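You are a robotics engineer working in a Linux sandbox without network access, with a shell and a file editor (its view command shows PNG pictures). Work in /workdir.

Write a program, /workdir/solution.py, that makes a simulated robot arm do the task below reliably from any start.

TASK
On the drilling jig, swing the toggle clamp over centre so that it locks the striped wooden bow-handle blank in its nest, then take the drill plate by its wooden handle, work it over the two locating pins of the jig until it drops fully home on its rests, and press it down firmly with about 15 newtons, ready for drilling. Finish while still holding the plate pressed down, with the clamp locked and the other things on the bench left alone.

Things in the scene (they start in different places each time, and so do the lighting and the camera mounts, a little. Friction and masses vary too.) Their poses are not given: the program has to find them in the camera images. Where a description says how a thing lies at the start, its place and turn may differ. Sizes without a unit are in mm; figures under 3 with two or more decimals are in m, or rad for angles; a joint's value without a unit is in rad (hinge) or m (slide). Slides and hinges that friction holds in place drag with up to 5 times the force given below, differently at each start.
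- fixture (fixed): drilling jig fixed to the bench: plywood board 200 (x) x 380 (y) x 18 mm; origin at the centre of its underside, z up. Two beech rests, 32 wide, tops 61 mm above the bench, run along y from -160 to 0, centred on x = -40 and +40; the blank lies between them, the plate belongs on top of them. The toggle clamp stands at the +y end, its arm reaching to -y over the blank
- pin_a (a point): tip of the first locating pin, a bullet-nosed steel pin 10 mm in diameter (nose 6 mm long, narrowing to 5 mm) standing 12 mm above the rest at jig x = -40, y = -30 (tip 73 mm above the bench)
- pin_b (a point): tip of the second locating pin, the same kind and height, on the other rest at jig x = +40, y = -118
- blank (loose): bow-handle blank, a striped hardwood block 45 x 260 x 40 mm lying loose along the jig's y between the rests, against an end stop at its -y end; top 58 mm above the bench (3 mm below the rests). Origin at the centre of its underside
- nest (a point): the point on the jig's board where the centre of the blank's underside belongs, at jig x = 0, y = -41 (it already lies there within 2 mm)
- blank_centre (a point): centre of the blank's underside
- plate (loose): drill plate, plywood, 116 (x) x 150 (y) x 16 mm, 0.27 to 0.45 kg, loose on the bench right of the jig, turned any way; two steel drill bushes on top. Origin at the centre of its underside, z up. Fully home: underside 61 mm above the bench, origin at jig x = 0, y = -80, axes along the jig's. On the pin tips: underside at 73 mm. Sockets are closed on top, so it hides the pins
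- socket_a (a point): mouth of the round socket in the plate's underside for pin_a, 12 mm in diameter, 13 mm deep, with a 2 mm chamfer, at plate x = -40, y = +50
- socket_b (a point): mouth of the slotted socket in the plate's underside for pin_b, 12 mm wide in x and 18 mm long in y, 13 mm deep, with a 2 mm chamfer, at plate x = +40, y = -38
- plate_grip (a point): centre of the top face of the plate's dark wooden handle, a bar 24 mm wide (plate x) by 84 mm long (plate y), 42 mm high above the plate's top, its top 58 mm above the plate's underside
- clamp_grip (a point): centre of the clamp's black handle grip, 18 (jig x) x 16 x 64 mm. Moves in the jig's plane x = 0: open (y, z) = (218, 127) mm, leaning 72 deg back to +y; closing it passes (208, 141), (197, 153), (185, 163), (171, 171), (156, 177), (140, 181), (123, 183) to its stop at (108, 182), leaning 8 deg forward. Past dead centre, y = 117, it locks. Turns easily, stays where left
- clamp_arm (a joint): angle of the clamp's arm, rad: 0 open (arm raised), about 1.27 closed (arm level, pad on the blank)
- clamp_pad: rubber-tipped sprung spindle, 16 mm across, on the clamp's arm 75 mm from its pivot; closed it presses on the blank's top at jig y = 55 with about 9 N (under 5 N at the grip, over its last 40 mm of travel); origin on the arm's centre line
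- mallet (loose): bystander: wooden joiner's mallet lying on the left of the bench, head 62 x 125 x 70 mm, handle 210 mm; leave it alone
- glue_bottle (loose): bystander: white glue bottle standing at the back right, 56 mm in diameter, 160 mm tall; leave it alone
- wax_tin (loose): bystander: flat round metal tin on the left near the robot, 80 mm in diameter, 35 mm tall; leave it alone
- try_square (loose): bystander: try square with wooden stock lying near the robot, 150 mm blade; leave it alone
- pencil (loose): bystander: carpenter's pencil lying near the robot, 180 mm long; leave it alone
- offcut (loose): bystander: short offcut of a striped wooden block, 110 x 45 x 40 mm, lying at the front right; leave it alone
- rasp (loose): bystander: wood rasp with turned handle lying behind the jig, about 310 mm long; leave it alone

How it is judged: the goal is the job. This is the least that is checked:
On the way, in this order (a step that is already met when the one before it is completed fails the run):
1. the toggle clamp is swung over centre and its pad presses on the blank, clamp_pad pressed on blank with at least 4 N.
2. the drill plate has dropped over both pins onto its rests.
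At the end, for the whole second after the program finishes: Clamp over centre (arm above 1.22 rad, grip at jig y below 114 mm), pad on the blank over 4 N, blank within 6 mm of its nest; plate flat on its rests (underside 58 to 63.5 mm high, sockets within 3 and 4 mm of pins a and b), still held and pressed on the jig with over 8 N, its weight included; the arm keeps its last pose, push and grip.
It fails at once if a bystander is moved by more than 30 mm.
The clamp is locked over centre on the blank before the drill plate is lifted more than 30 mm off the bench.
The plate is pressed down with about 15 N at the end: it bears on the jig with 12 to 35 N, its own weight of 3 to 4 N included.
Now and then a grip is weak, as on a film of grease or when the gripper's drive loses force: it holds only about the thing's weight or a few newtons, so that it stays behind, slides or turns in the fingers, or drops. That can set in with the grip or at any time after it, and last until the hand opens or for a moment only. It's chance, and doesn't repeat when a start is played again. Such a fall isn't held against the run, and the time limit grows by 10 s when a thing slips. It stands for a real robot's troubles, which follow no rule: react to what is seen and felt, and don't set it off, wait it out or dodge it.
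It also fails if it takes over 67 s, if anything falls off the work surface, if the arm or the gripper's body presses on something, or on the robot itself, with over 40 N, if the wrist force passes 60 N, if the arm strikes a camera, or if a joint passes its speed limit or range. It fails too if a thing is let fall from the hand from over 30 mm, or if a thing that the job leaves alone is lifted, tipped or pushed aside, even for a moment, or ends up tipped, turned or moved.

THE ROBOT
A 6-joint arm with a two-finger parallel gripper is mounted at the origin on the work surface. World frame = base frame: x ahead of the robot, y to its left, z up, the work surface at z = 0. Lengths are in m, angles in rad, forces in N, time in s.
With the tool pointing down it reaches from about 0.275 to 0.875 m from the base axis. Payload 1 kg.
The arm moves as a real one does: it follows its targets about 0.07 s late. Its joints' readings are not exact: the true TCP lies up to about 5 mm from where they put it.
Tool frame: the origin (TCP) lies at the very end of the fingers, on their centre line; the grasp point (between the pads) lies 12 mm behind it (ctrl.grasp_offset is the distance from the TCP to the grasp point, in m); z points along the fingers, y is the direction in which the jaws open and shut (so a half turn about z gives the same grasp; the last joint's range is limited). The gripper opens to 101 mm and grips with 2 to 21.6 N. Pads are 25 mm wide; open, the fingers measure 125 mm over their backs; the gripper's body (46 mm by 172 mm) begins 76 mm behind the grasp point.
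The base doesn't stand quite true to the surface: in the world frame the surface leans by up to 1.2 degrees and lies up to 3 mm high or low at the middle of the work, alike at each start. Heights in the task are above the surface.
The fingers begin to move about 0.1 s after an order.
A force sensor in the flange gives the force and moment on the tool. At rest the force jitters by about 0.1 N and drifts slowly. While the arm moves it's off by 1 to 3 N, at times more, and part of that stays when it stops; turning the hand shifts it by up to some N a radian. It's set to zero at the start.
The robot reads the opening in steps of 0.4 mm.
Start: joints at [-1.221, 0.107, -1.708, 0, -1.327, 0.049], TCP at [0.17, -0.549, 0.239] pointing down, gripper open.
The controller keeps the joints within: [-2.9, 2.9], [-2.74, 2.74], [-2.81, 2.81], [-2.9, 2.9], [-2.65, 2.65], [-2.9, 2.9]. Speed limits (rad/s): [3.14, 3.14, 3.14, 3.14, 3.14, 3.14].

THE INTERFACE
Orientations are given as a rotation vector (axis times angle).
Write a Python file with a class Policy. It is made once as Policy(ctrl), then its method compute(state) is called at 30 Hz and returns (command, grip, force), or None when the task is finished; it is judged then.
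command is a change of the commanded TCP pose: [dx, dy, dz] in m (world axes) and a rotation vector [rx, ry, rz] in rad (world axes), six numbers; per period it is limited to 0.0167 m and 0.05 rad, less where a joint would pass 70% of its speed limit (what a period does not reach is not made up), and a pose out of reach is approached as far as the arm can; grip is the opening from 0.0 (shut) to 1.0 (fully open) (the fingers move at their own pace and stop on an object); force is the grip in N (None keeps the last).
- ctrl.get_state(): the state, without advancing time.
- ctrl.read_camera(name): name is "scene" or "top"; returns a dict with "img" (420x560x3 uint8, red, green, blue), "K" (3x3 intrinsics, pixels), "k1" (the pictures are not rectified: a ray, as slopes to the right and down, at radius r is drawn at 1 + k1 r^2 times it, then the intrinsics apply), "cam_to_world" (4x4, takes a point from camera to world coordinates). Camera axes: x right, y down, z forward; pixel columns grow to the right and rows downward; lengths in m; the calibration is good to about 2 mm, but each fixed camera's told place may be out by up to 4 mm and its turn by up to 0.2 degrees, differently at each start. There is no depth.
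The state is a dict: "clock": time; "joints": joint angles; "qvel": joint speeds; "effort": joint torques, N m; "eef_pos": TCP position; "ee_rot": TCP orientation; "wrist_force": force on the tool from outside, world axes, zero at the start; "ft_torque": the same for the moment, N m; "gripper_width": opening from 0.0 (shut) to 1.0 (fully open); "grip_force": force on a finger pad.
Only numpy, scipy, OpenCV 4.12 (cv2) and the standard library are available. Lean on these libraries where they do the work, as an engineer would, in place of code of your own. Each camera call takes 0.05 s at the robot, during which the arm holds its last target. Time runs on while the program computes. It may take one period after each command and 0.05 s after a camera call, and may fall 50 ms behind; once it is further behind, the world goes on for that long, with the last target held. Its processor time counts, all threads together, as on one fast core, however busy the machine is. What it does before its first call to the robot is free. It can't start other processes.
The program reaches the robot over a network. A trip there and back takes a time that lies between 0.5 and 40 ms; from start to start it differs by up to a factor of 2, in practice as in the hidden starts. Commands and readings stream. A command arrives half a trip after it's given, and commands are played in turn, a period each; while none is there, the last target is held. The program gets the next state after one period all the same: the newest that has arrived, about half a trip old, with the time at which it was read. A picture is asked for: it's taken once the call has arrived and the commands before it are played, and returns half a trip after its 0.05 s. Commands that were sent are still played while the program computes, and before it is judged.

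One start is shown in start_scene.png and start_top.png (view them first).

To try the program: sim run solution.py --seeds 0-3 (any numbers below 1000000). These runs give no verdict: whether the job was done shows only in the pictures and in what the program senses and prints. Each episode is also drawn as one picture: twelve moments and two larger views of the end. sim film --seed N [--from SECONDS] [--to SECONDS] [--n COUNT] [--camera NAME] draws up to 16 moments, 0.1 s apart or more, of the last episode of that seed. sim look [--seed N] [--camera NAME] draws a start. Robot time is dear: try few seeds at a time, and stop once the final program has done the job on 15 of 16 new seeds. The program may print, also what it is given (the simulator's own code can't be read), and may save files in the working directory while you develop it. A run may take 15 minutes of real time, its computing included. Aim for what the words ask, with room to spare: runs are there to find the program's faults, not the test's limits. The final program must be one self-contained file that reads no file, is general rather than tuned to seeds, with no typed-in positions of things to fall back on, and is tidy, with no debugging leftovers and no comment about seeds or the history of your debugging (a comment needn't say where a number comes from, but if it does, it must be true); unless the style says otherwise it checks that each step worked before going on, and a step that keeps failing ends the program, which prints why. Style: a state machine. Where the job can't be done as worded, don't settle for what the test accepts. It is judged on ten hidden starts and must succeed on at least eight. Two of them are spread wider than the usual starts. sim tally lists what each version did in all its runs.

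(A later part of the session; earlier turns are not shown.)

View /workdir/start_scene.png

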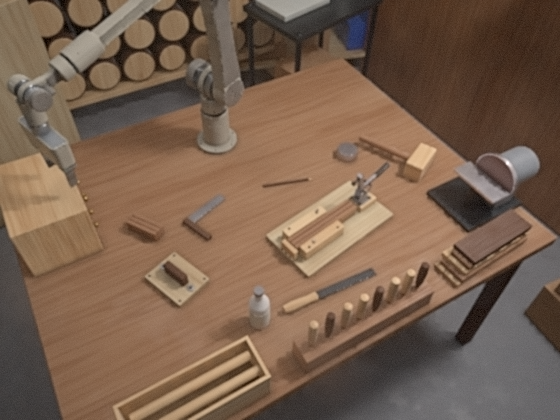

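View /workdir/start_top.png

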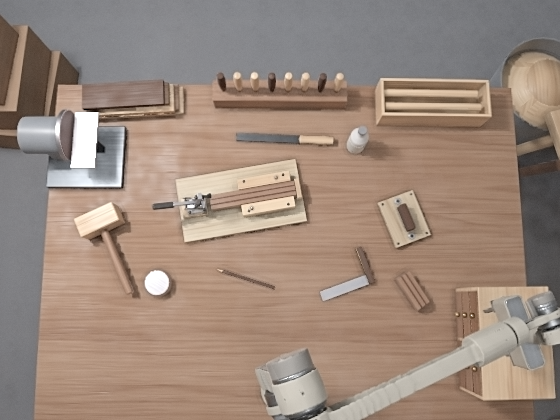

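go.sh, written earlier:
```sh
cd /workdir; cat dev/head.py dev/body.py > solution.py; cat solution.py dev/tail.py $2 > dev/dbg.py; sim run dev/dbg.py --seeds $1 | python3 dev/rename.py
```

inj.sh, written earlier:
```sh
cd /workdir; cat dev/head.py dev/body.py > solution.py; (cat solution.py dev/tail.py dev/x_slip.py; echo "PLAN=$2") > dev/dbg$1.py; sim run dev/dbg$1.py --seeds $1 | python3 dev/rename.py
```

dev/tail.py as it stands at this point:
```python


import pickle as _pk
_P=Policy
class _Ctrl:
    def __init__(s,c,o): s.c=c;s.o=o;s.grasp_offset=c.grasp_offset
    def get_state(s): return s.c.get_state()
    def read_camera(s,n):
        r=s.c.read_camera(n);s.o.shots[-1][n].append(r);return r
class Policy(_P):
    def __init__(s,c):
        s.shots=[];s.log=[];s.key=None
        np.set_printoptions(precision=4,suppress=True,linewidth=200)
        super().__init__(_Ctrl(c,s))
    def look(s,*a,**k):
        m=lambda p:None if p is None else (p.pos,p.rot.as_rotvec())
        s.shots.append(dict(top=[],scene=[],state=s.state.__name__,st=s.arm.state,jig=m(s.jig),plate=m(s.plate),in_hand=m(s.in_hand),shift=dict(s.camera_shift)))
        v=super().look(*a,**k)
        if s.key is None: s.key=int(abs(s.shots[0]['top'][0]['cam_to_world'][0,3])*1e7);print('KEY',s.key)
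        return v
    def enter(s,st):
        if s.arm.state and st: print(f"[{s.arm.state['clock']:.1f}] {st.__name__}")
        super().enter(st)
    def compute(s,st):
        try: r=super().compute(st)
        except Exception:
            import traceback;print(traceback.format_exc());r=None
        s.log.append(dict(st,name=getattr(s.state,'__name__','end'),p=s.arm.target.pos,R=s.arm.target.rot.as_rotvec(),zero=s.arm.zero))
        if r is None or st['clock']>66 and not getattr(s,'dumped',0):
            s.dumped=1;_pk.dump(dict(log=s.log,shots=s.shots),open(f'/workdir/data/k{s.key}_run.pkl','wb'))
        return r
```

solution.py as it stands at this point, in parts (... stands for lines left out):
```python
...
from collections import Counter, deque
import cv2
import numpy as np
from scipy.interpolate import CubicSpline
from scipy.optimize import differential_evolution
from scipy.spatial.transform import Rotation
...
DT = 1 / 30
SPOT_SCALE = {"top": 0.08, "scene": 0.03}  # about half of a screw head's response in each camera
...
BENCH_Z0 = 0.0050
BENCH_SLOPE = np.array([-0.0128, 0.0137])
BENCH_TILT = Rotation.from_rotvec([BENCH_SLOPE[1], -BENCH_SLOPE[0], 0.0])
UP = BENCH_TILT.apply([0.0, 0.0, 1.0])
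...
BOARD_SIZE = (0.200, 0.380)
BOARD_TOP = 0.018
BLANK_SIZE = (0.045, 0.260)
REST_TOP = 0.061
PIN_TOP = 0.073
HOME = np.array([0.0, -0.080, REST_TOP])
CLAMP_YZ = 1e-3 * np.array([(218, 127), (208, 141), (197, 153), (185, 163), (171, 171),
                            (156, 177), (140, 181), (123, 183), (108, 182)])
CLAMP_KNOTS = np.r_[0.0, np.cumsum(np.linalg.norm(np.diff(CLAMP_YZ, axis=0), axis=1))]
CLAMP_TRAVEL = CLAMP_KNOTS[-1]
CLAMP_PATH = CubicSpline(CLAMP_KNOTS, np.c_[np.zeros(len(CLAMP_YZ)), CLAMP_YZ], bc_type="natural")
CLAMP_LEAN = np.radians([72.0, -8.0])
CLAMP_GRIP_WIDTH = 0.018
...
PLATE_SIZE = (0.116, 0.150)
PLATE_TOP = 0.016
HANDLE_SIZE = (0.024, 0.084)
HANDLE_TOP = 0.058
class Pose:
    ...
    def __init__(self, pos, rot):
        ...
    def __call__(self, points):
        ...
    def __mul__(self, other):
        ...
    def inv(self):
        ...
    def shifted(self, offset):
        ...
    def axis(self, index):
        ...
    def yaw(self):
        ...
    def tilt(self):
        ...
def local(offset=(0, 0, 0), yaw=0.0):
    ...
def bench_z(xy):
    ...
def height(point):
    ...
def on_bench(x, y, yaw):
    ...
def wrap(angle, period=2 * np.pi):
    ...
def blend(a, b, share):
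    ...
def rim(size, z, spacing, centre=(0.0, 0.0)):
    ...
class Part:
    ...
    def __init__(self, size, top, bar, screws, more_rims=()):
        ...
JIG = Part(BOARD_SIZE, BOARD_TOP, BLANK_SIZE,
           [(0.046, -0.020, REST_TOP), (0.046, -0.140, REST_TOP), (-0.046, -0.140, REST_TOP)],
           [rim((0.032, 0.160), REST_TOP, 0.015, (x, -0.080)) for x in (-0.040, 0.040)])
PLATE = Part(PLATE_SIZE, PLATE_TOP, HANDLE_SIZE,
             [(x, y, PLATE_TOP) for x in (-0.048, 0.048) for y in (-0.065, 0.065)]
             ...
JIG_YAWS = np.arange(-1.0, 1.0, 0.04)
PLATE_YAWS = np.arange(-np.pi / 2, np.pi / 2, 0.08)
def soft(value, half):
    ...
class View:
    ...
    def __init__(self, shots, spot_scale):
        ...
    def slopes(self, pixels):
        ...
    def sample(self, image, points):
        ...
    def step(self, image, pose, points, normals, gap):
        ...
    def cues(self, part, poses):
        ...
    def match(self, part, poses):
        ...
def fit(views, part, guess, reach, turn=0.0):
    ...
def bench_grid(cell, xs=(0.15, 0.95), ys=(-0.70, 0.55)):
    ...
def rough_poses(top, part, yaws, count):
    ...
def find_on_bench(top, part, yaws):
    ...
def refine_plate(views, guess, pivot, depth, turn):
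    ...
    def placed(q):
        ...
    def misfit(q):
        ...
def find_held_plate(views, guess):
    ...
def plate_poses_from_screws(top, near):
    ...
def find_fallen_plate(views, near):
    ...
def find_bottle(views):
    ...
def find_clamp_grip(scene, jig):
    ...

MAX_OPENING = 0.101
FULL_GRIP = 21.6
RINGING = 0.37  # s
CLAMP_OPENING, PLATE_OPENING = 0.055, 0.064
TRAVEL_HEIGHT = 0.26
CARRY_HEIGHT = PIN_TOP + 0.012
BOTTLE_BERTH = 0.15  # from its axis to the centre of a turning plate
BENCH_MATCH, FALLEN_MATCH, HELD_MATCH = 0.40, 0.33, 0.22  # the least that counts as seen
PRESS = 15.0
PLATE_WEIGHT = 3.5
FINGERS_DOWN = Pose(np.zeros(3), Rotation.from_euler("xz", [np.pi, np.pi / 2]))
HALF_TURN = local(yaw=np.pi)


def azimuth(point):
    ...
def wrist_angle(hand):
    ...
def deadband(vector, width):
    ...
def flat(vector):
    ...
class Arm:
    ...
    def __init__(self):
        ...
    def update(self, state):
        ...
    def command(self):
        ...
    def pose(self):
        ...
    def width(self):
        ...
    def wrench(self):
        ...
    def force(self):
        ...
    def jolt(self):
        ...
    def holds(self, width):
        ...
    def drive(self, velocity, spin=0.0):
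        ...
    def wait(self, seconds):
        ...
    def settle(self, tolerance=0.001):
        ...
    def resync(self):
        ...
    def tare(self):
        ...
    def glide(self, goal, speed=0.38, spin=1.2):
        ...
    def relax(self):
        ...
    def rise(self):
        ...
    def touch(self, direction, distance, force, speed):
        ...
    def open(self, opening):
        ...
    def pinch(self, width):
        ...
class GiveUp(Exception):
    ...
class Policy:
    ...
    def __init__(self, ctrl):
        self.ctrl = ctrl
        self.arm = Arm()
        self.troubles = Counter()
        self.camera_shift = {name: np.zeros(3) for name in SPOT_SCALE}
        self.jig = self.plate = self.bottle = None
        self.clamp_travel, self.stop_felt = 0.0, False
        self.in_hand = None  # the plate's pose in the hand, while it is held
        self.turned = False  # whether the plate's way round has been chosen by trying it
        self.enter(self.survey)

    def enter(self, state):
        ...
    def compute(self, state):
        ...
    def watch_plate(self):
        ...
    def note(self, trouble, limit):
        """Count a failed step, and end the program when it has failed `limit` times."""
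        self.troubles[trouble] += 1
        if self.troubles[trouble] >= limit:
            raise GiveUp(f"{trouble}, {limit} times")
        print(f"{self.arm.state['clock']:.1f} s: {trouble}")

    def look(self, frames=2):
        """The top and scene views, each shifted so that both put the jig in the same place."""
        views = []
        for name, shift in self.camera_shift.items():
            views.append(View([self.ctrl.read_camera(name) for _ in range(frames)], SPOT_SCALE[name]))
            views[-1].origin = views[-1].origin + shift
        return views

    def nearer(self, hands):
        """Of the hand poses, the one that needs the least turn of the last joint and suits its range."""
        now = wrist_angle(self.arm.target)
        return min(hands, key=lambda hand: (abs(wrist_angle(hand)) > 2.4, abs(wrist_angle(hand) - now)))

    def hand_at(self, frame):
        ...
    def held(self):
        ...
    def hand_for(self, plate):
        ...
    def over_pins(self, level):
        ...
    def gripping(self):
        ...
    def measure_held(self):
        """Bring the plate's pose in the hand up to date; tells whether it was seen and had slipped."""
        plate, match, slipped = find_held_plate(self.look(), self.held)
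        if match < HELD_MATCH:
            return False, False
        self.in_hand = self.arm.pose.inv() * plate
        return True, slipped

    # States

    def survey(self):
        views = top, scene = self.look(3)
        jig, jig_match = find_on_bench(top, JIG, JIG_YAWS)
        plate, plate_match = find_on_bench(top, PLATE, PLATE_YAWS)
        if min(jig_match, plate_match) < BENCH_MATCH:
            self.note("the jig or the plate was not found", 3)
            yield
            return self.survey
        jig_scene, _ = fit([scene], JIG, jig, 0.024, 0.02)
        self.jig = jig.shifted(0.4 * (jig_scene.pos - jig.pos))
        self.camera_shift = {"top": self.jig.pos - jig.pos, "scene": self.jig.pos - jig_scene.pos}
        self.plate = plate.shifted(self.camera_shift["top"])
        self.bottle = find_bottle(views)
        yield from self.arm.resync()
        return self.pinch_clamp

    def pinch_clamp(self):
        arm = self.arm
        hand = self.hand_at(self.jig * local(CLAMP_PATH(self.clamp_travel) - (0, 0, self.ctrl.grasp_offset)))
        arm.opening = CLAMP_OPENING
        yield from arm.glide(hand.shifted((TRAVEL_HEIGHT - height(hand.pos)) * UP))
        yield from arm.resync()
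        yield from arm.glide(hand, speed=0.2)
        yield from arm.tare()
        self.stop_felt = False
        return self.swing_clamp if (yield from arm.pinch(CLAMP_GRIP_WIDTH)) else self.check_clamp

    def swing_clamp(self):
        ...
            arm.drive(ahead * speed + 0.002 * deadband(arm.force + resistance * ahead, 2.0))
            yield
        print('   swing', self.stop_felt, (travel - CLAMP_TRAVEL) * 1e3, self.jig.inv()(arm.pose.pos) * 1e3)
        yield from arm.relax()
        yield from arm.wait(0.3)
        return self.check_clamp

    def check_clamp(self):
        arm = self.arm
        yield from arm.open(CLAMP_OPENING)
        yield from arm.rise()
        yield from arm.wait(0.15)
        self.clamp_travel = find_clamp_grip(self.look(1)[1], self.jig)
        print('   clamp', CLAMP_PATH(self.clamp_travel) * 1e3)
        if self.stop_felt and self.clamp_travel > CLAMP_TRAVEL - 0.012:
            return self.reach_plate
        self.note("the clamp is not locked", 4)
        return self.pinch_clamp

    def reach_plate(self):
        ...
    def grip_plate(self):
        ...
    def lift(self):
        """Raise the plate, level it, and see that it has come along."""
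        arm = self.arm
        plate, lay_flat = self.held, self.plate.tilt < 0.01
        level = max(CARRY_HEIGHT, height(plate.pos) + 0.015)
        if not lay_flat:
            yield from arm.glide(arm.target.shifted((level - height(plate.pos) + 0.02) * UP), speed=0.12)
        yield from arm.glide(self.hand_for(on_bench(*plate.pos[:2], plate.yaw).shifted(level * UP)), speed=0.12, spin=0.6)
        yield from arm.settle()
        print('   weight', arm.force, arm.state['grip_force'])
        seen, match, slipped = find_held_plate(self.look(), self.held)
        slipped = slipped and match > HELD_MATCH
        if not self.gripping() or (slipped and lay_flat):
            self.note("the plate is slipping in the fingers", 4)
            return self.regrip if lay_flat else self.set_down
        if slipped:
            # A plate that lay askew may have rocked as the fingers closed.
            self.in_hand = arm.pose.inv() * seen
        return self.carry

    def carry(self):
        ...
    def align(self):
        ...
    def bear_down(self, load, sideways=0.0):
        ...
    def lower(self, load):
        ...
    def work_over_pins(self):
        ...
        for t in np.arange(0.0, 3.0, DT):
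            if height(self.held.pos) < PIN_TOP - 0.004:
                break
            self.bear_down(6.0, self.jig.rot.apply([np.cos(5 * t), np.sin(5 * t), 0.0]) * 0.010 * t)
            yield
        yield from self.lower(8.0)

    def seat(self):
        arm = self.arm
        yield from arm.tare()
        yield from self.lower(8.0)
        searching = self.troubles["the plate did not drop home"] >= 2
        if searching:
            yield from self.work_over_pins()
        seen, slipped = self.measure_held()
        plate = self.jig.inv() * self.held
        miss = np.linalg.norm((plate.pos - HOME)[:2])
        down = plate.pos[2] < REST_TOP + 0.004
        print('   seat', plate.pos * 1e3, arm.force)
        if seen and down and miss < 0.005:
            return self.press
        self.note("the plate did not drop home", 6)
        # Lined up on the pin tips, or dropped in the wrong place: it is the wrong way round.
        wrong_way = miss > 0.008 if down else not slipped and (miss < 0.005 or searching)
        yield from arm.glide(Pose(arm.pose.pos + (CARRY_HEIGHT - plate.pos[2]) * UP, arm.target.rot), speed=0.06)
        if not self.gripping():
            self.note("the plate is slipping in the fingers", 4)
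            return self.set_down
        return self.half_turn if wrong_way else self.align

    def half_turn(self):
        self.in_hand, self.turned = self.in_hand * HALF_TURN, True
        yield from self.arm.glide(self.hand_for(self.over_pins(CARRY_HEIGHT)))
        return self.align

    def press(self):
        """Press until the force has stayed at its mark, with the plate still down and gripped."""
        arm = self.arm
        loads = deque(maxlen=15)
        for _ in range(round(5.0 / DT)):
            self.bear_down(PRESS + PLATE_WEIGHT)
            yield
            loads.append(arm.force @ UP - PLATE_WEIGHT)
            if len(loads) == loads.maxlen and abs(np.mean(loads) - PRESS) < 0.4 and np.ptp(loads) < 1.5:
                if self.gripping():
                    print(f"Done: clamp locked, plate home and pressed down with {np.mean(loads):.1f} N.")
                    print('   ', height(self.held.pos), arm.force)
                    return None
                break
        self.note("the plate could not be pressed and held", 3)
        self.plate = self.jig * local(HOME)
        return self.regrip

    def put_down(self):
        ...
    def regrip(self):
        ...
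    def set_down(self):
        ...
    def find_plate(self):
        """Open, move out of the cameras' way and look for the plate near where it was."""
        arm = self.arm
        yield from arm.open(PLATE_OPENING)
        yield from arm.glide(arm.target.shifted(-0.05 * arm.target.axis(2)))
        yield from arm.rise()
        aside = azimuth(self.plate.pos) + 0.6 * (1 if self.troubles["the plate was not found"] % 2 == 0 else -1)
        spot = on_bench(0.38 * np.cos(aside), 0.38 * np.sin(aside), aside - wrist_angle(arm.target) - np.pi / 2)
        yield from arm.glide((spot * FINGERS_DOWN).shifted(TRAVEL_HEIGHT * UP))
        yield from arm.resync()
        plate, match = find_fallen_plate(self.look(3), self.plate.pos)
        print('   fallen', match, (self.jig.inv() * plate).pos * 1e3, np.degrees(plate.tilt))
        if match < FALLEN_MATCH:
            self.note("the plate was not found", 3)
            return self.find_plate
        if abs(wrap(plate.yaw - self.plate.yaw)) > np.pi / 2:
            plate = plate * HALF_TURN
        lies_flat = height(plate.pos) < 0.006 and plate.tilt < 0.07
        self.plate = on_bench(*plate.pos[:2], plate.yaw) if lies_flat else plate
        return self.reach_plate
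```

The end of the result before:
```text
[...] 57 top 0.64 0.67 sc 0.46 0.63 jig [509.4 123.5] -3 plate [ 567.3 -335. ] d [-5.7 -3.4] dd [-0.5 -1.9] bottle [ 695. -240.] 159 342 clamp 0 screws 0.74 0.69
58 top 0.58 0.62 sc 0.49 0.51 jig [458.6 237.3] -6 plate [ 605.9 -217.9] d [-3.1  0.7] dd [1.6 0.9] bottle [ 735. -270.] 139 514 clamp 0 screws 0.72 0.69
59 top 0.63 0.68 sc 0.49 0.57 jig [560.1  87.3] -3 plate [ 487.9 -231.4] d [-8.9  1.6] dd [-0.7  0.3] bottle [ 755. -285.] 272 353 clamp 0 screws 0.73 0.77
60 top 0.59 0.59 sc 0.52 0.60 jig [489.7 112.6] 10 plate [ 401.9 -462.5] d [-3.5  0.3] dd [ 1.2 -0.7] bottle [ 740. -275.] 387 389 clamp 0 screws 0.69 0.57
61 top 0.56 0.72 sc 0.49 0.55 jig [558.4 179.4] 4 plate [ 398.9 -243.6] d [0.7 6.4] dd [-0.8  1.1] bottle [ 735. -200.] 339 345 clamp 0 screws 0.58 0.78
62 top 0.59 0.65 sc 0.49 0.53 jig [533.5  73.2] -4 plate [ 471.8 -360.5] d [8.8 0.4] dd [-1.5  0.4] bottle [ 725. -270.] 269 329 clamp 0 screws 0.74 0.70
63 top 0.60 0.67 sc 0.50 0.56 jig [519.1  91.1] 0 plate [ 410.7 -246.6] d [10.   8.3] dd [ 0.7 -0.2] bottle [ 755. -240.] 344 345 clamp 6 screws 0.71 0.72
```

```bash
cd /workdir; python3 - <<'E'
def rep(s,a,b):
    assert s.count(a)==1,(a,s.count(a)); return s.replace(a,b)
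def between(s,a,b,new):
    i=s.index(a);j=s.index(b,i);return s[:i]+new+s[j:]
s=open('dev/body.py').read()
s=rep(s,"        self.camera_shift = {name: np.zeros(3) for name in SPOT_SCALE}\n","        self.landmarks = []  # (place, shift of each camera that makes it see that place where it is)\n")
s=between(s,"    def look(self","    def nearer(",'''    def pictures(self, frames):
        return [View([self.ctrl.read_camera(name) for _ in range(frames)], scale) for name, scale in SPOT_SCALE.items()]

    def look(self, place, frames=2):
        """The top and scene views, shifted so that they agree with each other around the place."""
        views = self.pictures(frames)
        _, shifts = min(self.landmarks, key=lambda mark: np.linalg.norm(mark[0] - place))
        for view, shift in zip(views, shifts):
            view.origin = view.origin + shift
        return views

''')
s=rep(s,"views = top, scene = self.look(3)","views = top, scene = self.pictures(3)")
s=between(s,"        jig_scene, _ =","        self.bottle = find_bottle",'''        jig_in_scene, _ = fit([scene], JIG, jig, 0.024, 0.02)
        discord = jig_in_scene.pos - jig.pos
        plate_in_scene, _ = fit([scene], PLATE, plate.shifted(discord), 0.006, 0.02)
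        shift = 0.4 * discord  # the top camera is trusted a little more
        self.jig, self.plate = jig.shifted(shift), plate.shifted(shift)
        self.landmarks = [(part.pos, (shift, part.pos - in_scene.pos))
                          for part, in_scene in ((self.jig, jig_in_scene), (self.plate, plate_in_scene))]
''')
s=s.replace("find_held_plate(self.look(), self.held)","find_held_plate(self.look(self.held.pos), self.held)")
s=rep(s,"self.look(1)[1]","self.look(self.jig.pos, 1)[1]")
s=rep(s,"self.look(3), self.plate.pos","self.look(self.plate.pos, 3), self.plate.pos")
s=rep(s,"0.40, 0.33, 0.22","0.40, 0.33, 0.20")
s=rep(s,"        self.in_hand, self.turned = self.in_hand * HALF_TURN, True\n","")
s=between(s,"        yield from arm.glide(Pose(arm.pose.pos + (CARRY_HEIGHT","        if not self.gripping():",'''        if wrong_way:
            self.in_hand, self.turned = self.in_hand * HALF_TURN, True
        raised = Pose(arm.pose.pos + (CARRY_HEIGHT - plate.pos[2]) * UP, arm.target.rot)
        yield from arm.glide(raised, speed=0.06)
''')
s=rep(s,'''                if self.gripping():
                    print(f"Done: clamp locked, plate home and pressed down with {np.mean(loads):.1f} N.")
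                    print('   ', height(self.held.pos), arm.force)
''','''                x, y, z = (self.jig.inv() * self.held).pos
                if self.gripping() and z < DOWN_HEIGHT:
                    print(f"Done: clamp locked, plate at jig ({x * 1e3:.1f}, {y * 1e3:.1f}, {z * 1e3:.1f}) mm, "
                          f"pressed down with {np.mean(loads):.1f} N.")
''')
s=rep(s,"plate.pos[2] < REST_TOP + 0.004","plate.pos[2] < DOWN_HEIGHT")
s=rep(s,"BOTTLE_BERTH = 0.15","DOWN_HEIGHT = REST_TOP + 0.004  # an underside lower than this is over the pins\nBOTTLE_BERTH = 0.15")
s=rep(s,"        yield from arm.glide(self.hand_for(on_bench(*plate.pos[:2], plate.yaw).shifted(level * UP)), speed=0.12, spin=0.6)","        aloft = on_bench(*plate.pos[:2], plate.yaw).shifted(level * UP)\n        yield from arm.glide(self.hand_for(aloft), speed=0.12, spin=0.6)")
s=rep(s,"    def survey(self):\n",'    def survey(self):\n        """Find the jig, the plate and the glue bottle while the arm is out of the way."""\n')
s=rep(s,"    def pinch_clamp(self):\n",'    def pinch_clamp(self):\n        """Take the clamp\'s grip by its sides, so that it can pivot between the pads."""\n')
s=rep(s,"    def check_clamp(self):\n",'    def check_clamp(self):\n        """Let go; the clamp is locked if its stop was felt and its grip is seen to stay there."""\n')
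s=rep(s,"    def seat(self):\n",'    def seat(self):\n        """Lower the plate on to the pins and see whether it has dropped home."""\n')
open('dev/body.py','w').write(s)
s=open('dev/tail.py').read()
s=s.replace("def look(s,","def pictures(s,").replace("super().look(","super().pictures(").replace(",shift=dict(s.camera_shift)","")
open('dev/tail.py','w').write(s)
E
cat > dev/build.sh <<'E'
cd /workdir; cat dev/head.py dev/body.py | grep -v "^ *print('   " > solution.py
E
sed -i 's#cat dev/head.py dev/body.py > solution.py#cat dev/head.py dev/body.py > dev/full.py#; s#cat solution.py#cat dev/full.py#' dev/go.sh dev/inj.sh
bash dev/build.sh; awk 'length>120' solution.py; cat solution.py
```

```bash
cd /workdir; bash dev/go.sh 54,58,43,31 | grep -v '^    \['
```

```text
"""Lock the toggle clamp of a drilling jig, then seat the drill plate on its pins and press it down.

Each fixed camera is off by several millimetres, so the cameras only bring the hand near and
first contacts are made by feel.  The held plate is lined up by measuring it against the jig
within one camera, where that camera's error cancels.  From above the plate looks the same
both ways round: if it is lined up and still will not drop, it is given a half turn.

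Lengths are in m, angles in rad, forces in N.
"""
from collections import Counter, deque

import cv2
import numpy as np
from scipy.interpolate import CubicSpline
from scipy.optimize import differential_evolution
from scipy.spatial.transform import Rotation

cv2.setNumThreads(1)

DT = 1 / 30
SPOT_SCALE = {"top": 0.08, "scene": 0.03}  # about half of a screw head's response in each camera

# The bench in the robot's frame, measured by touching it: z = BENCH_Z0 + BENCH_SLOPE . (x, y).
BENCH_Z0 = 0.0050
BENCH_SLOPE = np.array([-0.0128, 0.0137])
BENCH_TILT = Rotation.from_rotvec([BENCH_SLOPE[1], -BENCH_SLOPE[0], 0.0])
UP = BENCH_TILT.apply([0.0, 0.0, 1.0])

# The jig, in its own frame.
BOARD_SIZE = (0.200, 0.380)
BOARD_TOP = 0.018
BLANK_SIZE = (0.045, 0.260)
REST_TOP = 0.061
PIN_TOP = 0.073
HOME = np.array([0.0, -0.080, REST_TOP])
CLAMP_YZ = 1e-3 * np.array([(218, 127), (208, 141), (197, 153), (185, 163), (171, 171),
                            (156, 177), (140, 181), (123, 183), (108, 182)])
CLAMP_KNOTS = np.r_[0.0, np.cumsum(np.linalg.norm(np.diff(CLAMP_YZ, axis=0), axis=1))]
CLAMP_TRAVEL = CLAMP_KNOTS[-1]
CLAMP_PATH = CubicSpline(CLAMP_KNOTS, np.c_[np.zeros(len(CLAMP_YZ)), CLAMP_YZ], bc_type="natural")
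CLAMP_LEAN = np.radians([72.0, -8.0])
CLAMP_GRIP_WIDTH = 0.018

# The plate, in its own frame.
PLATE_SIZE = (0.116, 0.150)
PLATE_TOP = 0.016
HANDLE_SIZE = (0.024, 0.084)
HANDLE_TOP = 0.058


# ---------------------------------------------------------------------------------- geometry

class Pose:
    """A rigid placement, or a stack of them."""

    def __init__(self, pos, rot):
        self.pos, self.rot = np.asarray(pos, float), rot

    def __call__(self, points):
        """Points of this frame in the parent frame."""
        moved = np.asarray(points) @ np.swapaxes(self.rot.as_matrix(), -1, -2)
        return moved + (self.pos if self.rot.single else self.pos[:, None])

    def __mul__(self, other):
        return Pose(self.pos + self.rot.apply(other.pos), self.rot * other.rot)

    def inv(self):
        return Pose(-self.rot.inv().apply(self.pos), self.rot.inv())

    def shifted(self, offset):
        return Pose(self.pos + offset, self.rot)

    def axis(self, index):
        return self.rot.as_matrix()[:, index]

    @property
    def yaw(self):
        x = self.axis(0)
        return np.arctan2(x[1], x[0])

    @property
    def tilt(self):
        return np.arccos(min(1.0, abs(self.axis(2) @ UP)))


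def local(offset=(0, 0, 0), yaw=0.0):
    return Pose(offset, Rotation.from_rotvec([0.0, 0.0, yaw]))


def bench_z(xy):
    return BENCH_Z0 + xy[..., :2] @ BENCH_SLOPE


def height(point):
    return point[..., 2] - bench_z(point)


def on_bench(x, y, yaw):
    return Pose([x, y, bench_z(np.array([x, y]))], BENCH_TILT) * local(yaw=yaw)


def wrap(angle, period=2 * np.pi):
    return (angle + period / 2) % period - period / 2


def blend(a, b, share):
    """The pose that lies the given share of the way from a to b."""
    turn = (b.rot * a.rot.inv()).as_rotvec()
    return Pose(a.pos + share * (b.pos - a.pos), Rotation.from_rotvec(share * turn) * a.rot)


# ------------------------------------------------------------------------------------ vision

def rim(size, z, spacing, centre=(0.0, 0.0)):
    """Points along a rectangle's sides and their outward normals."""
    points, normals = [], []
    for axis in (0, 1):
        length = size[1 - axis]
        for side in (-1, 1):
            for along in np.linspace(-0.44, 0.44, round(length / spacing)) * length:
                xy = np.array([side * size[axis] / 2, along])
                points.append([*((xy[::-1] if axis else xy) + centre), z])
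                normals.append(side * np.eye(3)[axis])
    return np.array(points), np.array(normals)


class Part:
    """A plywood slab with dark screw heads, a dark bar along its middle and perhaps further edges."""

    def __init__(self, size, top, bar, screws, more_rims=()):
        self.size, self.top, self.bar, self.screws = size, top, bar, np.array(screws)
        self.outline, self.outward = rim(size, top, size[1] / 16)
        self.edges, self.normals = map(np.vstack, zip((self.outline, self.outward), *more_rims))


JIG = Part(BOARD_SIZE, BOARD_TOP, BLANK_SIZE,
           [(0.046, -0.020, REST_TOP), (0.046, -0.140, REST_TOP), (-0.046, -0.140, REST_TOP)],
           [rim((0.032, 0.160), REST_TOP, 0.015, (x, -0.080)) for x in (-0.040, 0.040)])
PLATE = Part(PLATE_SIZE, PLATE_TOP, HANDLE_SIZE,
             [(x, y, PLATE_TOP) for x in (-0.048, 0.048) for y in (-0.065, 0.065)]
             + [(0.0, y, 0.020) for y in (-0.058, 0.058)])  # the bushes' bores look like screws
JIG_YAWS = np.arange(-1.0, 1.0, 0.04)
PLATE_YAWS = np.arange(-np.pi / 2, np.pi / 2, 0.08)


def soft(value, half):
    """Squash a response into 0..1, so that no one strong feature outvotes the rest."""
    value = np.maximum(value, 0.0)
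    return value / (value + half)


class View:
    """One camera's picture, as the maps that the parts are fitted to."""

    def __init__(self, shots, spot_scale):
        shot = shots[0]
        self.spot_scale = spot_scale
        self.K, self.k1 = shot["K"], shot["k1"]
        self.axes, self.origin = shot["cam_to_world"][:3, :3], shot["cam_to_world"][:3, 3]
        rgb = np.mean([s["img"] for s in shots], axis=0, dtype=np.float32) + 8
        log = np.log(rgb)
        self.light = cv2.GaussianBlur(np.log(rgb.mean(axis=2)), (0, 0), 0.6)
        self.yellow = cv2.GaussianBlur(log @ np.float32([-0.65, 1.0, -0.35]), (0, 0), 0.8)
        self.brown = cv2.GaussianBlur(log[..., 0] - log[..., 2], (0, 0), 0.8)
        # The Hessian's smaller eigenvalue is positive on dark spots, but not on lines or edges.
        xx, yy, xy = (cv2.Sobel(self.light, -1, *order, scale=0.25) for order in ((2, 0), (0, 2), (1, 1)))
        self.spots = cv2.GaussianBlur(np.maximum((xx + yy) / 2 - np.hypot((xx - yy) / 2, xy), 0), (0, 0), 0.6)

    def slopes(self, pixels):
        """The pixels' rays, as slopes to the right and down."""
        return cv2.undistortPoints(np.float64(pixels), self.K, np.array([self.k1, 0, 0, 0]))[:, 0]

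    def sample(self, image, points):
        """The image's values where the world points are drawn."""
        rays = np.float32((points - self.origin) @ self.axes)
        x, y = rays[..., 0] / rays[..., 2], rays[..., 1] / rays[..., 2]
        stretch = 1 + np.float32(self.k1) * (x * x + y * y)
        (fx, _, cx), (_, fy, cy), _ = np.float32(self.K)
        values = cv2.remap(image, np.atleast_2d(fx * x * stretch + cx), np.atleast_2d(fy * y * stretch + cy),
                           cv2.INTER_CUBIC, borderMode=cv2.BORDER_REPLICATE)
        return values.reshape(x.shape)

    def step(self, image, pose, points, normals, gap):
        """How much the image falls outwards across the given edge points."""
        return self.sample(image, pose(points - gap * normals)) - self.sample(image, pose(points + gap * normals))

    def cues(self, part, poses):
        """For each of a stack of poses: how well screws, edges and the colour outline agree."""
        screws = soft(self.sample(self.spots, poses(part.screws)), self.spot_scale)
        edges = soft(np.abs(self.step(self.light, poses, part.edges, part.normals, 0.002)), 0.15)
        # A side that faces the camera is plywood down to its foot.
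        eye = poses.rot[0].inv().apply(self.origin - poses.pos[0])
        outline = part.outline.copy()
        outline[np.sum((eye - outline) * part.outward, axis=1) > 0, 2] = 0.0
        colour = soft(self.step(self.yellow, poses, outline, part.outward, 0.004), 0.03)
        return np.array([cue.mean(axis=-1) for cue in (screws, edges, colour)])

    def match(self, part, poses):
        """How well the part, placed at each of the poses, explains the picture: 0 to 1."""
        return np.array([0.3, 0.45, 0.25]) @ self.cues(part, poses)


def fit(views, part, guess, reach, turn=0.0):
    """Slide and turn the part in its own plane to where it matches best; also gives the match."""
    best, span, step = np.zeros(3), np.array([reach, reach, turn]), np.array([0.002, 0.002, 0.02])
    for _ in range(4):
        ticks = [np.arange(-n, n + 1) * s for n, s in zip(np.ceil(span / step - 1e-6), step)]
        grid = best + np.stack(np.meshgrid(*ticks), axis=-1).reshape(-1, 3)
        poses = guess * Pose(grid * [1, 1, 0], Rotation.from_rotvec(grid * [0, 0, 1]))
        scores = np.mean([view.match(part, poses) for view in views], axis=0)
        best, span, step = grid[np.argmax(scores)], np.minimum(span, step), step / 2.5
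    return guess * local((*best[:2], 0.0), best[2]), scores.max()


def bench_grid(cell, xs=(0.15, 0.95), ys=(-0.70, 0.55)):
    xy = np.stack(np.meshgrid(np.arange(*xs, cell), np.arange(*ys, cell), indexing="ij"), axis=-1)
    return np.dstack([xy, bench_z(xy)])


def rough_poses(top, part, yaws, count):
    """Likely places of a part lying on the bench, from colour, brightness and screws."""
    cell = 0.005
    grid = bench_grid(cell)
    yellow, light = (top.sample(image, grid + part.top * UP) for image in (top.yellow, top.light))
    plywood = np.clip((yellow - np.median(yellow)) / 0.04, -1, 1) + np.clip((light - np.median(light)) / 0.3, -1, 1)
    spots = soft(top.sample(cv2.dilate(top.spots, np.ones((3, 3))), grid + part.screws[0, 2] * UP), 0.05)
    half = int(np.hypot(*part.size) / 2 / cell) + 4
    u, v = cell * np.mgrid[-half:half + 1, -half:half + 1]
    responses = []
    for yaw in yaws:
        x, y = np.abs(u * np.cos(yaw) + v * np.sin(yaw)), np.abs(v * np.cos(yaw) - u * np.sin(yaw))
        slab, bar, around = ((x < w / 2) & (y < l / 2) for w, l in (part.size, part.bar, np.add(part.size, 0.03)))
        face, ring = slab & ~bar, around & ~slab
        colour = np.float32(face / face.sum() - ring / ring.sum() * 0.7 - bar / bar.sum() * 0.3)
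        response = 0.6 * cv2.filter2D(plywood, -1, colour)
        for shift in np.round(local(yaw=yaw)(part.screws)[:, :2] / cell).astype(int):
            response += np.roll(spots, -shift, axis=(0, 1)) / len(part.screws)
        responses.append(response)
    response, best_yaw = np.max(responses, axis=0), yaws[np.argmax(responses, axis=0)]
    for _ in range(count):
        peak = np.unravel_index(np.argmax(response), response.shape)
        yield on_bench(*grid[peak][:2], best_yaw[peak])
        response[np.linalg.norm(grid - grid[peak], axis=-1) < 0.03] = -np.inf


def find_on_bench(top, part, yaws):
    """The pose and match of a part lying on the bench, as the top camera sees it."""
    return max((fit([top], part, rough, 0.008, 0.06) for rough in rough_poses(top, part, yaws, 3)),
               key=lambda found: found[1])


def refine_plate(views, guess, pivot, depth, turn):
    """Fit the plate freely to both cameras, given that the top one sees its point `pivot` as guessed.

    The pivot may lie nearer or further by `depth`, and the plate be turned about it by `turn`.
    """
    anchor = guess(pivot)
    sight = (anchor - views[0].origin) / np.linalg.norm(anchor - views[0].origin)

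    def placed(q):
        rot = guess.rot * Rotation.from_rotvec(q[..., 3:])
        return Pose(anchor + q[..., :3] @ np.array([[1, 0, 0], [0, 1, 0], sight]) - rot.apply(pivot), rot)

    def misfit(q):
        return -np.mean([view.match(PLATE, placed(q.T)) for view in views], axis=0)

    span = np.r_[0.003, 0.003, depth, turn]
    best = differential_evolution(misfit, np.c_[-span, span], x0=np.zeros(6), popsize=25, maxiter=40, tol=0.004,
                                  vectorized=True, updating="deferred", polish=False, seed=0)
    return placed(best.x), -best.fun


def find_held_plate(views, guess):
    """The plate in the hand: its pose, its match, and whether it has slid or swung in the jaws.

    The hand hides much of it, so its height and turn are taken to be as guessed unless a free
    fit is clearly different and clearly better.
    """
    top = views[0]
    firm, firm_match = fit(views, PLATE, guess, 0.028)
    start, _ = fit([top], PLATE, guess, 0.028)
    visible = soft(top.sample(top.spots, start(PLATE.screws)), 0.05) ** 2 + 1e-6
    free, free_match = refine_plate(views, start, visible @ PLATE.screws / visible.sum(), 0.030, (0.35, 0.015, 0.025))
    change = guess.inv() * free
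    if free_match > firm_match + 0.03 and (abs(change.pos[2]) > 0.005 or change.rot.magnitude() > 0.09):
        return free, free_match, True
    return firm, firm_match, False


def plate_poses_from_screws(top, near):
    """The best few poses that put three of the plate's corner screws on dark spots around a place."""
    peaks = (top.spots == cv2.dilate(top.spots, np.ones((3, 3)))) & (top.spots > 0.04)
    slopes = top.slopes(np.argwhere(peaks)[np.argsort(-top.spots[peaks]), ::-1])
    rays = np.c_[slopes, np.ones(len(slopes))] @ top.axes.T
    points = top.origin + rays * (REST_TOP - top.origin[2]) / rays[:, 2:]
    keep = np.flatnonzero(np.linalg.norm((points - near)[:, :2], axis=1) < 0.30)[:80]
    gaps = np.linalg.norm(points[keep, None] - points[keep], axis=-1)
    across, along, diagonal = ((gaps > 0.7 * length) & (gaps < 1.08 * length)
                               for length in np.linalg.norm(PLATE.screws[[2, 1, 3]] - PLATE.screws[0], axis=1))
    turns, places = [], []
    for triple in keep[np.argwhere(across[:, :, None] & along[:, None, :] & diagonal)]:
        for corners in ([0, 2, 1], [1, 3, 0]):
            _, rvecs, tvecs = cv2.solveP3P(PLATE.screws[corners], slopes[triple], np.eye(3), None, cv2.SOLVEPNP_AP3P)
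            turns += rvecs
            places += tvecs
    if not turns:
        return []
    camera = Pose(top.origin, Rotation.from_matrix(top.axes))
    poses = camera * Pose(np.hstack(places).T, Rotation.from_rotvec(np.nan_to_num(np.hstack(turns).T)))
    likely = np.flatnonzero((poses.rot.apply([0, 0, 1]) @ UP > 0.6) & (np.abs(height(poses.pos) - 0.04) < 0.1))[:30000]
    if not len(likely):
        return []
    scores = top.match(PLATE, Pose(poses.pos[likely], poses.rot[likely]))
    return [Pose(poses.pos[i], poses.rot[i]) for i in likely[np.argsort(-scores)[:3]]]


def find_fallen_plate(views, near):
    """The pose and match of the plate lying askew around a place, or flat anywhere on the bench."""
    guesses = plate_poses_from_screws(views[0], near) + [find_on_bench(views[0], PLATE, PLATE_YAWS)[0]]
    return max((refine_plate(views, guess, PLATE.screws.mean(axis=0), 0.08, (0.35, 0.35, 0.08)) for guess in guesses),
               key=lambda found: found[1])


def find_bottle(views):
< truncated lines 325-578 >
...lf, place, frames=2):
        """The top and scene views, shifted so that they agree with each other around the place."""
        views = self.pictures(frames)
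        _, shifts = min(self.landmarks, key=lambda mark: np.linalg.norm(mark[0] - place))
        for view, shift in zip(views, shifts):
            view.origin = view.origin + shift
        return views

    def nearer(self, hands):
        """Of the hand poses, the one that needs the least turn of the last joint and suits its range."""
        now = wrist_angle(self.arm.target)
        return min(hands, key=lambda hand: (abs(wrist_angle(hand)) > 2.4, abs(wrist_angle(hand) - now)))

    def hand_at(self, frame):
        """The hand pointing down at a frame's origin, with its jaws along the frame's x."""
        return self.nearer([frame * FINGERS_DOWN, frame * HALF_TURN * FINGERS_DOWN])

    @property
    def held(self):
        return self.arm.pose * self.in_hand

    def hand_for(self, plate):
        return plate * self.in_hand.inv()

    def over_pins(self, level):
        return self.jig * local((*HOME[:2], level))

    def gripping(self):
        return self.arm.holds(HANDLE_SIZE[0]) and self.arm.state["grip_force"] > FULL_GRIP / 2

    def measure_held(self):
        """Bring the plate's pose in the hand up to date; tells whether it was seen and had slipped."""
        plate, match, slipped = find_held_plate(self.look(self.held.pos), self.held)
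        if match < HELD_MATCH:
            return False, False
        self.in_hand = self.arm.pose.inv() * plate
        return True, slipped

    # States

    def survey(self):
        """Find the jig, the plate and the glue bottle while the arm is out of the way."""
        views = top, scene = self.pictures(3)
        jig, jig_match = find_on_bench(top, JIG, JIG_YAWS)
        plate, plate_match = find_on_bench(top, PLATE, PLATE_YAWS)
        if min(jig_match, plate_match) < BENCH_MATCH:
            self.note("the jig or the plate was not found", 3)
            yield
            return self.survey
        jig_in_scene, _ = fit([scene], JIG, jig, 0.024, 0.02)
        discord = jig_in_scene.pos - jig.pos
        plate_in_scene, _ = fit([scene], PLATE, plate.shifted(discord), 0.006, 0.02)
        shift = 0.4 * discord  # the top camera is trusted a little more
        self.jig, self.plate = jig.shifted(shift), plate.shifted(shift)
        self.landmarks = [(part.pos, (shift, part.pos - in_scene.pos))
                          for part, in_scene in ((self.jig, jig_in_scene), (self.plate, plate_in_scene))]
        self.bottle = find_bottle(views)
        yield from self.arm.resync()
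        return self.pinch_clamp

    def pinch_clamp(self):
        """Take the clamp's grip by its sides, so that it can pivot between the pads."""
        arm = self.arm
        hand = self.hand_at(self.jig * local(CLAMP_PATH(self.clamp_travel) - (0, 0, self.ctrl.grasp_offset)))
        arm.opening = CLAMP_OPENING
        yield from arm.glide(hand.shifted((TRAVEL_HEIGHT - height(hand.pos)) * UP))
        yield from arm.resync()
        yield from arm.glide(hand, speed=0.2)
        yield from arm.tare()
        self.stop_felt = False
        return self.swing_clamp if (yield from arm.pinch(CLAMP_GRIP_WIDTH)) else self.check_clamp

    def swing_clamp(self):
        """Lead the grip along its path, giving way across it, until its stop is felt."""
        arm = self.arm
        travel, speed = self.clamp_travel, 0.0
        while travel < CLAMP_TRAVEL + 0.050 and arm.holds(CLAMP_GRIP_WIDTH):
            ahead = self.jig.rot.apply(CLAMP_PATH(min(travel, CLAMP_TRAVEL), 1))
            resistance = -arm.force @ ahead
            self.stop_felt = travel > CLAMP_TRAVEL - 0.010 and resistance > 14.0
            if self.stop_felt or np.linalg.norm(arm.force) > 28.0:
                break
            speed = min(speed + 0.2 * DT, 0.07 if travel < CLAMP_TRAVEL - 0.015 else 0.03)
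            travel += speed * DT
            arm.drive(ahead * speed + 0.002 * deadband(arm.force + resistance * ahead, 2.0))
            yield
        yield from arm.relax()
        yield from arm.wait(0.3)
        return self.check_clamp

    def check_clamp(self):
        """Let go; the clamp is locked if its stop was felt and its grip is seen to stay there."""
        arm = self.arm
        yield from arm.open(CLAMP_OPENING)
        yield from arm.rise()
        yield from arm.wait(0.15)
        self.clamp_travel = find_clamp_grip(self.look(self.jig.pos, 1)[1], self.jig)
        if self.stop_felt and self.clamp_travel > CLAMP_TRAVEL - 0.012:
            return self.reach_plate
        self.note("the clamp is not locked", 4)
        return self.pinch_clamp

    def reach_plate(self):
        """Bring the open fingers down astride the handle."""
        arm = self.arm
        hand, normal = self.hand_at(self.plate * local((0, 0, PLATE_TOP))), self.plate.axis(2)
        arm.opening = PLATE_OPENING
        yield from arm.glide(hand.shifted((TRAVEL_HEIGHT - height(hand.pos)) * normal))
        yield from arm.resync()
        yield from arm.glide(hand.shifted(0.055 * normal), speed=0.3)
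        yield from arm.tare()
        if (yield from arm.touch(-normal, 0.047, 6.0, 0.07)):
            self.note("the fingers did not reach the plate", 3)
            return self.find_plate
        return self.grip_plate

    def grip_plate(self):
        """Find the plate's top with the fingertips and close just above it."""
        arm = self.arm
        hand, normal = self.hand_at(self.plate * local((0, 0, PLATE_TOP))), self.plate.axis(2)
        yield from arm.tare()
        if not (yield from arm.touch(-normal, 0.025, 2.0, 0.02)):
            self.note("the fingers did not reach the plate", 3)
            return self.find_plate
        level = arm.pose.pos @ normal
        yield from arm.glide(arm.target.shifted((level + 0.001 - arm.target.pos @ normal) * normal))
        if not (yield from arm.pinch(HANDLE_SIZE[0])):
            self.note("the fingers missed the plate's handle", 3)
            return self.find_plate
        self.in_hand = local((0, 0, arm.pose.pos @ normal - level)) * hand.inv() * self.plate
        return self.lift

    def lift(self):
        """Raise the plate, level it, and see that it has come along."""
        arm = self.arm
        plate, lay_flat = self.held, self.plate.tilt < 0.01
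        level = max(CARRY_HEIGHT, height(plate.pos) + 0.015)
        if not lay_flat:
            yield from arm.glide(arm.target.shifted((level - height(plate.pos) + 0.02) * UP), speed=0.12)
        aloft = on_bench(*plate.pos[:2], plate.yaw).shifted(level * UP)
        yield from arm.glide(self.hand_for(aloft), speed=0.12, spin=0.6)
        yield from arm.settle()
        seen, match, slipped = find_held_plate(self.look(self.held.pos), self.held)
        slipped = slipped and match > HELD_MATCH
        if not self.gripping() or (slipped and lay_flat):
            self.note("the plate is slipping in the fingers", 4)
            return self.regrip if lay_flat else self.set_down
        if slipped:
            # A plate that lay askew may have rocked as the fingers closed.
            self.in_hand = arm.pose.inv() * seen
        return self.carry

    def carry(self):
        """Take the plate over the pins, low down and giving the glue bottle a wide berth."""
        arm = self.arm
        away = flat(self.held.pos - self.bottle)
        if np.linalg.norm(away) < BOTTLE_BERTH:
            yield from arm.glide(arm.target.shifted(away * (1.1 * BOTTLE_BERTH / np.linalg.norm(away) - 1)))
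        hover = self.over_pins(CARRY_HEIGHT)
        if not self.turned:
            hands = [self.hand_for(hover), self.hand_for(hover * HALF_TURN)]
            if self.nearer(hands) is hands[1]:
                self.in_hand = self.in_hand * HALF_TURN
        goal = self.hand_for(hover)
        way = goal.pos - arm.target.pos
        share = (self.bottle - arm.target.pos) @ flat(way) / (way @ way + 1e-9)
        away = flat(arm.target.pos + share * way - self.bottle)
        if 0 < share < 1 and np.linalg.norm(away) < BOTTLE_BERTH:
            aside = away * (1.15 * BOTTLE_BERTH / np.linalg.norm(away) - 1)
            yield from arm.glide(arm.target.shifted(share * way + aside), speed=0.2)
        yield from arm.glide(goal, speed=0.2)
        return self.align

    def align(self):
        """Look and correct until the plate hangs just over the pins."""
        arm = self.arm
        for _ in range(3):
            yield from arm.settle()
            seen, slipped = self.measure_held()
            if not seen or not self.gripping() or self.in_hand.pos[2] > PLATE_TOP + 0.020:
                break
            # A shade towards -y, as a plate that is the wrong way round would drop further towards +y.
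            yield from arm.glide(self.hand_for(self.over_pins(CARRY_HEIGHT if slipped else PIN_TOP + 0.005)
                                               * local((0, -0.0005, 0))))
            if not slipped:
                return self.seat
        self.note("the plate is slipping in the fingers", 4)
        return self.set_down

    def bear_down(self, load, sideways=0.0):
        """Steer for one period towards the given load on the jig, letting the pins guide the plate."""
        arm = self.arm
        force, twist = arm.force, arm.wrench[3:] @ UP
        sink = 0.018 if force @ UP < 1.5 else np.clip(0.0012 * (load - force @ UP), -0.018, 0.018)
        arm.drive(sideways - sink * UP + 0.0015 * deadband(flat(force), 1.5), 0.1 * deadband(twist, 0.05))

    def lower(self, load):
        """Lower the plate until it has come to rest under the load."""
        arm = self.arm
        line, touched = arm.target.pos, False
        levels = deque(maxlen=12)
        for _ in range(round(4.0 / DT)):
            # The joints' friction leads the hand astray as it sinks; undo that until something is felt.
            touched = touched or np.linalg.norm(arm.force) > 1.5
            self.bear_down(load, 0.0 if touched else 2.5 * flat(line - arm.pose.pos))
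            yield
            levels.append(height(arm.pose.pos))
            if len(levels) == levels.maxlen and np.ptp(levels) < 0.0003 and arm.force @ UP > 0.75 * load:
                return

    def work_over_pins(self):
        """Rub the plate over the pin tips in a widening spiral until it drops."""
        for t in np.arange(0.0, 3.0, DT):
            if height(self.held.pos) < PIN_TOP - 0.004:
                break
            self.bear_down(6.0, self.jig.rot.apply([np.cos(5 * t), np.sin(5 * t), 0.0]) * 0.010 * t)
            yield
        yield from self.lower(8.0)

    def seat(self):
        """Lower the plate on to the pins and see whether it has dropped home."""
        arm = self.arm
        yield from arm.tare()
        yield from self.lower(8.0)
        searching = self.troubles["the plate did not drop home"] >= 2
        if searching:
            yield from self.work_over_pins()
        seen, slipped = self.measure_held()
        plate = self.jig.inv() * self.held
        miss = np.linalg.norm((plate.pos - HOME)[:2])
        down = plate.pos[2] < DOWN_HEIGHT
        if seen and down and miss < 0.005:
            return self.press
        self.note("the plate did not drop home", 6)
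        # Lined up on the pin tips, or dropped in the wrong place: it is the wrong way round.
        wrong_way = miss > 0.008 if down else not slipped and (miss < 0.005 or searching)
        if wrong_way:
            self.in_hand, self.turned = self.in_hand * HALF_TURN, True
        raised = Pose(arm.pose.pos + (CARRY_HEIGHT - plate.pos[2]) * UP, arm.target.rot)
        yield from arm.glide(raised, speed=0.06)
        if not self.gripping():
            self.note("the plate is slipping in the fingers", 4)
            return self.set_down
        return self.half_turn if wrong_way else self.align

    def half_turn(self):
        yield from self.arm.glide(self.hand_for(self.over_pins(CARRY_HEIGHT)))
        return self.align

    def press(self):
        """Press until the force has stayed at its mark, with the plate still down and gripped."""
        arm = self.arm
        loads = deque(maxlen=15)
        for _ in range(round(5.0 / DT)):
            self.bear_down(PRESS + PLATE_WEIGHT)
            yield
            loads.append(arm.force @ UP - PLATE_WEIGHT)
            if len(loads) == loads.maxlen and abs(np.mean(loads) - PRESS) < 0.4 and np.ptp(loads) < 1.5:
                x, y, z = (self.jig.inv() * self.held).pos
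                if self.gripping() and z < DOWN_HEIGHT:
                    print(f"Done: clamp locked, plate at jig ({x * 1e3:.1f}, {y * 1e3:.1f}, {z * 1e3:.1f}) mm, "
                          f"pressed down with {np.mean(loads):.1f} N.")
                    return None
                break
        self.note("the plate could not be pressed and held", 3)
        self.plate = self.jig * local(HOME)
        return self.regrip

    def put_down(self):
        """Lower the plate until it stands on what is under it, then open the fingers."""
        arm = self.arm
        self.in_hand = None
        yield from arm.relax()
        yield from arm.tare()
        yield from arm.touch(-UP, height(arm.target.pos) - PLATE_TOP + 0.010, 6.0, 0.04)
        yield from arm.relax()
        yield from arm.open(PLATE_OPENING)

    def regrip(self):
        """Put the plate back on the flat place right below it and take it afresh."""
        arm = self.arm
        yield from self.put_down()
        hand = self.hand_at(self.plate * local((0, 0, PLATE_TOP + 0.008)))
        yield from arm.glide(hand.shifted(flat(arm.pose.pos - hand.pos)))
        return self.grip_plate

    def set_down(self):
        """Put the plate down where it may tip, so that it has to be looked for."""
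        self.plate = self.held
        yield from self.put_down()
        return self.find_plate

    def find_plate(self):
        """Open, move out of the cameras' way and look for the plate near where it was."""
        arm = self.arm
        yield from arm.open(PLATE_OPENING)
        yield from arm.glide(arm.target.shifted(-0.05 * arm.target.axis(2)))
        yield from arm.rise()
        aside = azimuth(self.plate.pos) + 0.6 * (1 if self.troubles["the plate was not found"] % 2 == 0 else -1)
        spot = on_bench(0.38 * np.cos(aside), 0.38 * np.sin(aside), aside - wrist_angle(arm.target) - np.pi / 2)
        yield from arm.glide((spot * FINGERS_DOWN).shifted(TRAVEL_HEIGHT * UP))
        yield from arm.resync()
        plate, match = find_fallen_plate(self.look(self.plate.pos, 3), self.plate.pos)
        if match < FALLEN_MATCH:
            self.note("the plate was not found", 3)
            return self.find_plate
        if abs(wrap(plate.yaw - self.plate.yaw)) > np.pi / 2:
            plate = plate * HALF_TURN
        lies_flat = height(plate.pos) < 0.006 and plate.tilt < 0.07
        self.plate = on_bench(*plate.pos[:2], plate.yaw) if lies_flat else plate
        return self.reach_plate
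```

```text
seed 54: ran (30.85 s, 0.5 s of it while the program computed)
  peaks (forces smoothed over 0.04 s; joint_speed as a share of its limit): {'wrist_N': 15.6, 'joint_speed': 0.36}
  printed:
       swing True 21.195280172756263 [ -0.6221 101.3702 173.1339]
       clamp [  0.     111.0207 182.3161]
       touch -0.5980712878241521 gap 0.6169188192767378
       weight [ 0.1213  0.0706 -3.4245] 21.599994599819183
       held 0.47 +0.002 dev [ 5.6836  0.5086 -1.0635] [ 0.0274 -0.2634  0.3177]
       held 0.33 +0.003 dev [ 1.8482 -0.7759  0.0488] [ 1.2102  0.712  -0.0479]
       held 0.33 +0.006 dev [-0.935   1.3923 -2.3695] [-0.0361  0.0086  0.0837]
       seat [  1.5263 -80.3775  62.6037] [-2.6927 -0.0166 10.1239]
    Done: clamp locked, plate at jig (1.8, -80.3, 62.6) mm, pressed down with 14.6 N.
seed 58: ran (37.96 s, 0.75 s of it while the program computed)
  peaks (forces smoothed over 0.04 s; joint_speed as a share of its limit): {'wrist_N': 15.18, 'joint_speed': 0.38}
  printed:
       swing True 22.195280172756267 [  2.7738 100.7708 173.7384]
       clamp [  0.     112.0187 182.4156]
       touch -0.3260380883005377 gap 0.9017296821377391
       weight [ 0.1527  0.4326 -3.2989] 21.572256088256836
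       held 0.29 +0.006 dev [ 3.2526 -3.4573 -4.1767] [-6.0285  0.6565 -0.6246]
       held 0.37 +0.003 dev [-2.2942 -1.5784 -0.1541] [-0.2248  0.7682  0.4235]
       held 0.37 +0.008 dev [-0.4955  0.2649  0.2171] [0.0912 0.8571 1.0036]
       seat [  3.0953 -78.3736  72.6339] [-0.9379 -0.2624  9.1165]
    26.9 s: the plate did not drop home
       held 0.36 +0.004 dev [-3.5956  2.114   0.8532] [ 1.0109  0.8322 -0.0279]
       held 0.36 +0.004 dev [ 0.426  -0.1328 -0.1779] [ 0.0095  0.7471 -0.321 ]
       seat [  1.3632 -79.9984  60.8199] [-4.145  -0.6359 10.4868]
    Done: clamp locked, plate at jig (1.6, -79.8, 60.7) mm, pressed down with 14.6 N.
seed 43: ran (43.99 s, 0.75 s of it while the program computed)
  peaks (forces smoothed over 0.04 s; joint_speed as a share of its limit): {'wrist_N': 16.23, 'joint_speed': 0.38}
  printed:
       swing True 26.19528017275627 [  3.7985  97.7112 174.643 ]
       clamp [  0.     112.0187 182.4156]
       touch -0.4048651877992838 gap 0.9229391297134946
       weight [-0.2753 -0.2108 -3.5247] 21.59954935312271
       held 0.32 +0.110 dev [-6.608   0.0488 -8.9841] [-0.7289  0.7627  0.6687]
    20.3 s: the plate is slipping in the fingers
       touch -0.4038866819738619 gap 0.4572823360443623
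       weight [ 0.0081 -0.     -3.0291] 21.56417191028595
       held 0.42 +0.007 dev [-6.2653 -0.1266  0.7123] [-1.2838  0.5984  0.562 ]
       held 0.28 +0.015 dev [-0.2781  5.1385  4.2765] [ 4.5103  0.7953 -1.1779]
       held 0.28 +0.009 dev [0.7824 1.5368 3.6237] [ 4.3374  0.6485 -0.9502]
       seat [  2.1355 -80.5031  72.6637] [-1.5542 -0.8085  9.7089]
    32.1 s: the plate did not drop home
       held 0.28 +0.010 dev [-3.553  15.3159  2.8187] [ 3.4794  0.6421 -1.3315]
       held 0.30 +0.003 dev [ 0.8354 -0.2425  0.3619] [ 0.6648  0.7974 -0.062 ]
       seat [  1.3567 -80.3502  60.9222] [-4.5437  1.9509 10.7694]
    Done: clamp locked, plate at jig (1.6, -80.5, 60.6) mm, pressed down with 14.6 N.
seed 31: ran (37.24 s, 0.73 s of it while the program computed)
  peaks (forces smoothed over 0.04 s; joint_speed as a share of its limit): {'wrist_N': 16.33, 'joint_speed': 0.38}
  printed:
       swing True 28.19528017275627 [ -0.9262  97.737  175.1594]
       clamp [  0.     113.0166 182.5109]
       touch -0.4169132818873378 gap 0.03359584295861001
       weight [ 0.489   0.3085 -2.9282] 21.875923148036236
       held 0.28 +0.021 dev [4.4574 8.4894 4.3013] [10.8712 -0.1124 -1.3794]
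       held 0.35 +0.004 dev [2.4369 4.1676 1.466 ] [0.2575 0.7732 0.1644]
       held 0.36 +0.002 dev [-0.183   0.233   1.0422] [0.6088 0.8357 0.0233]
       seat [  2.2172 -80.7047  72.801 ] [-1.0799  0.0816  7.348 ]
    25.6 s: the plate did not drop home
       held 0.35 +0.001 dev [ 3.4703 10.2351 -0.7065] [0.2146 0.4085 0.1641]
       held 0.36 +0.003 dev [-0.9278  0.7661  1.0325] [1.348  0.7851 0.1958]
       seat [ -0.014  -80.3421  60.8708] [-4.4073  0.787   9.9991]
    Done: clamp locked, plate at jig (0.2, -80.4, 60.8) mm, pressed down with 14.6 N.
seed 31 drawn, picture: /workdir/pics/film_96_31.png
seed 43 drawn, picture: /workdir/pics/film_96_43.png
seed 54 drawn, picture: /workdir/pics/film_96_54.png
seed 58 drawn, picture: /workdir/pics/film_96_58.png
4 run
```

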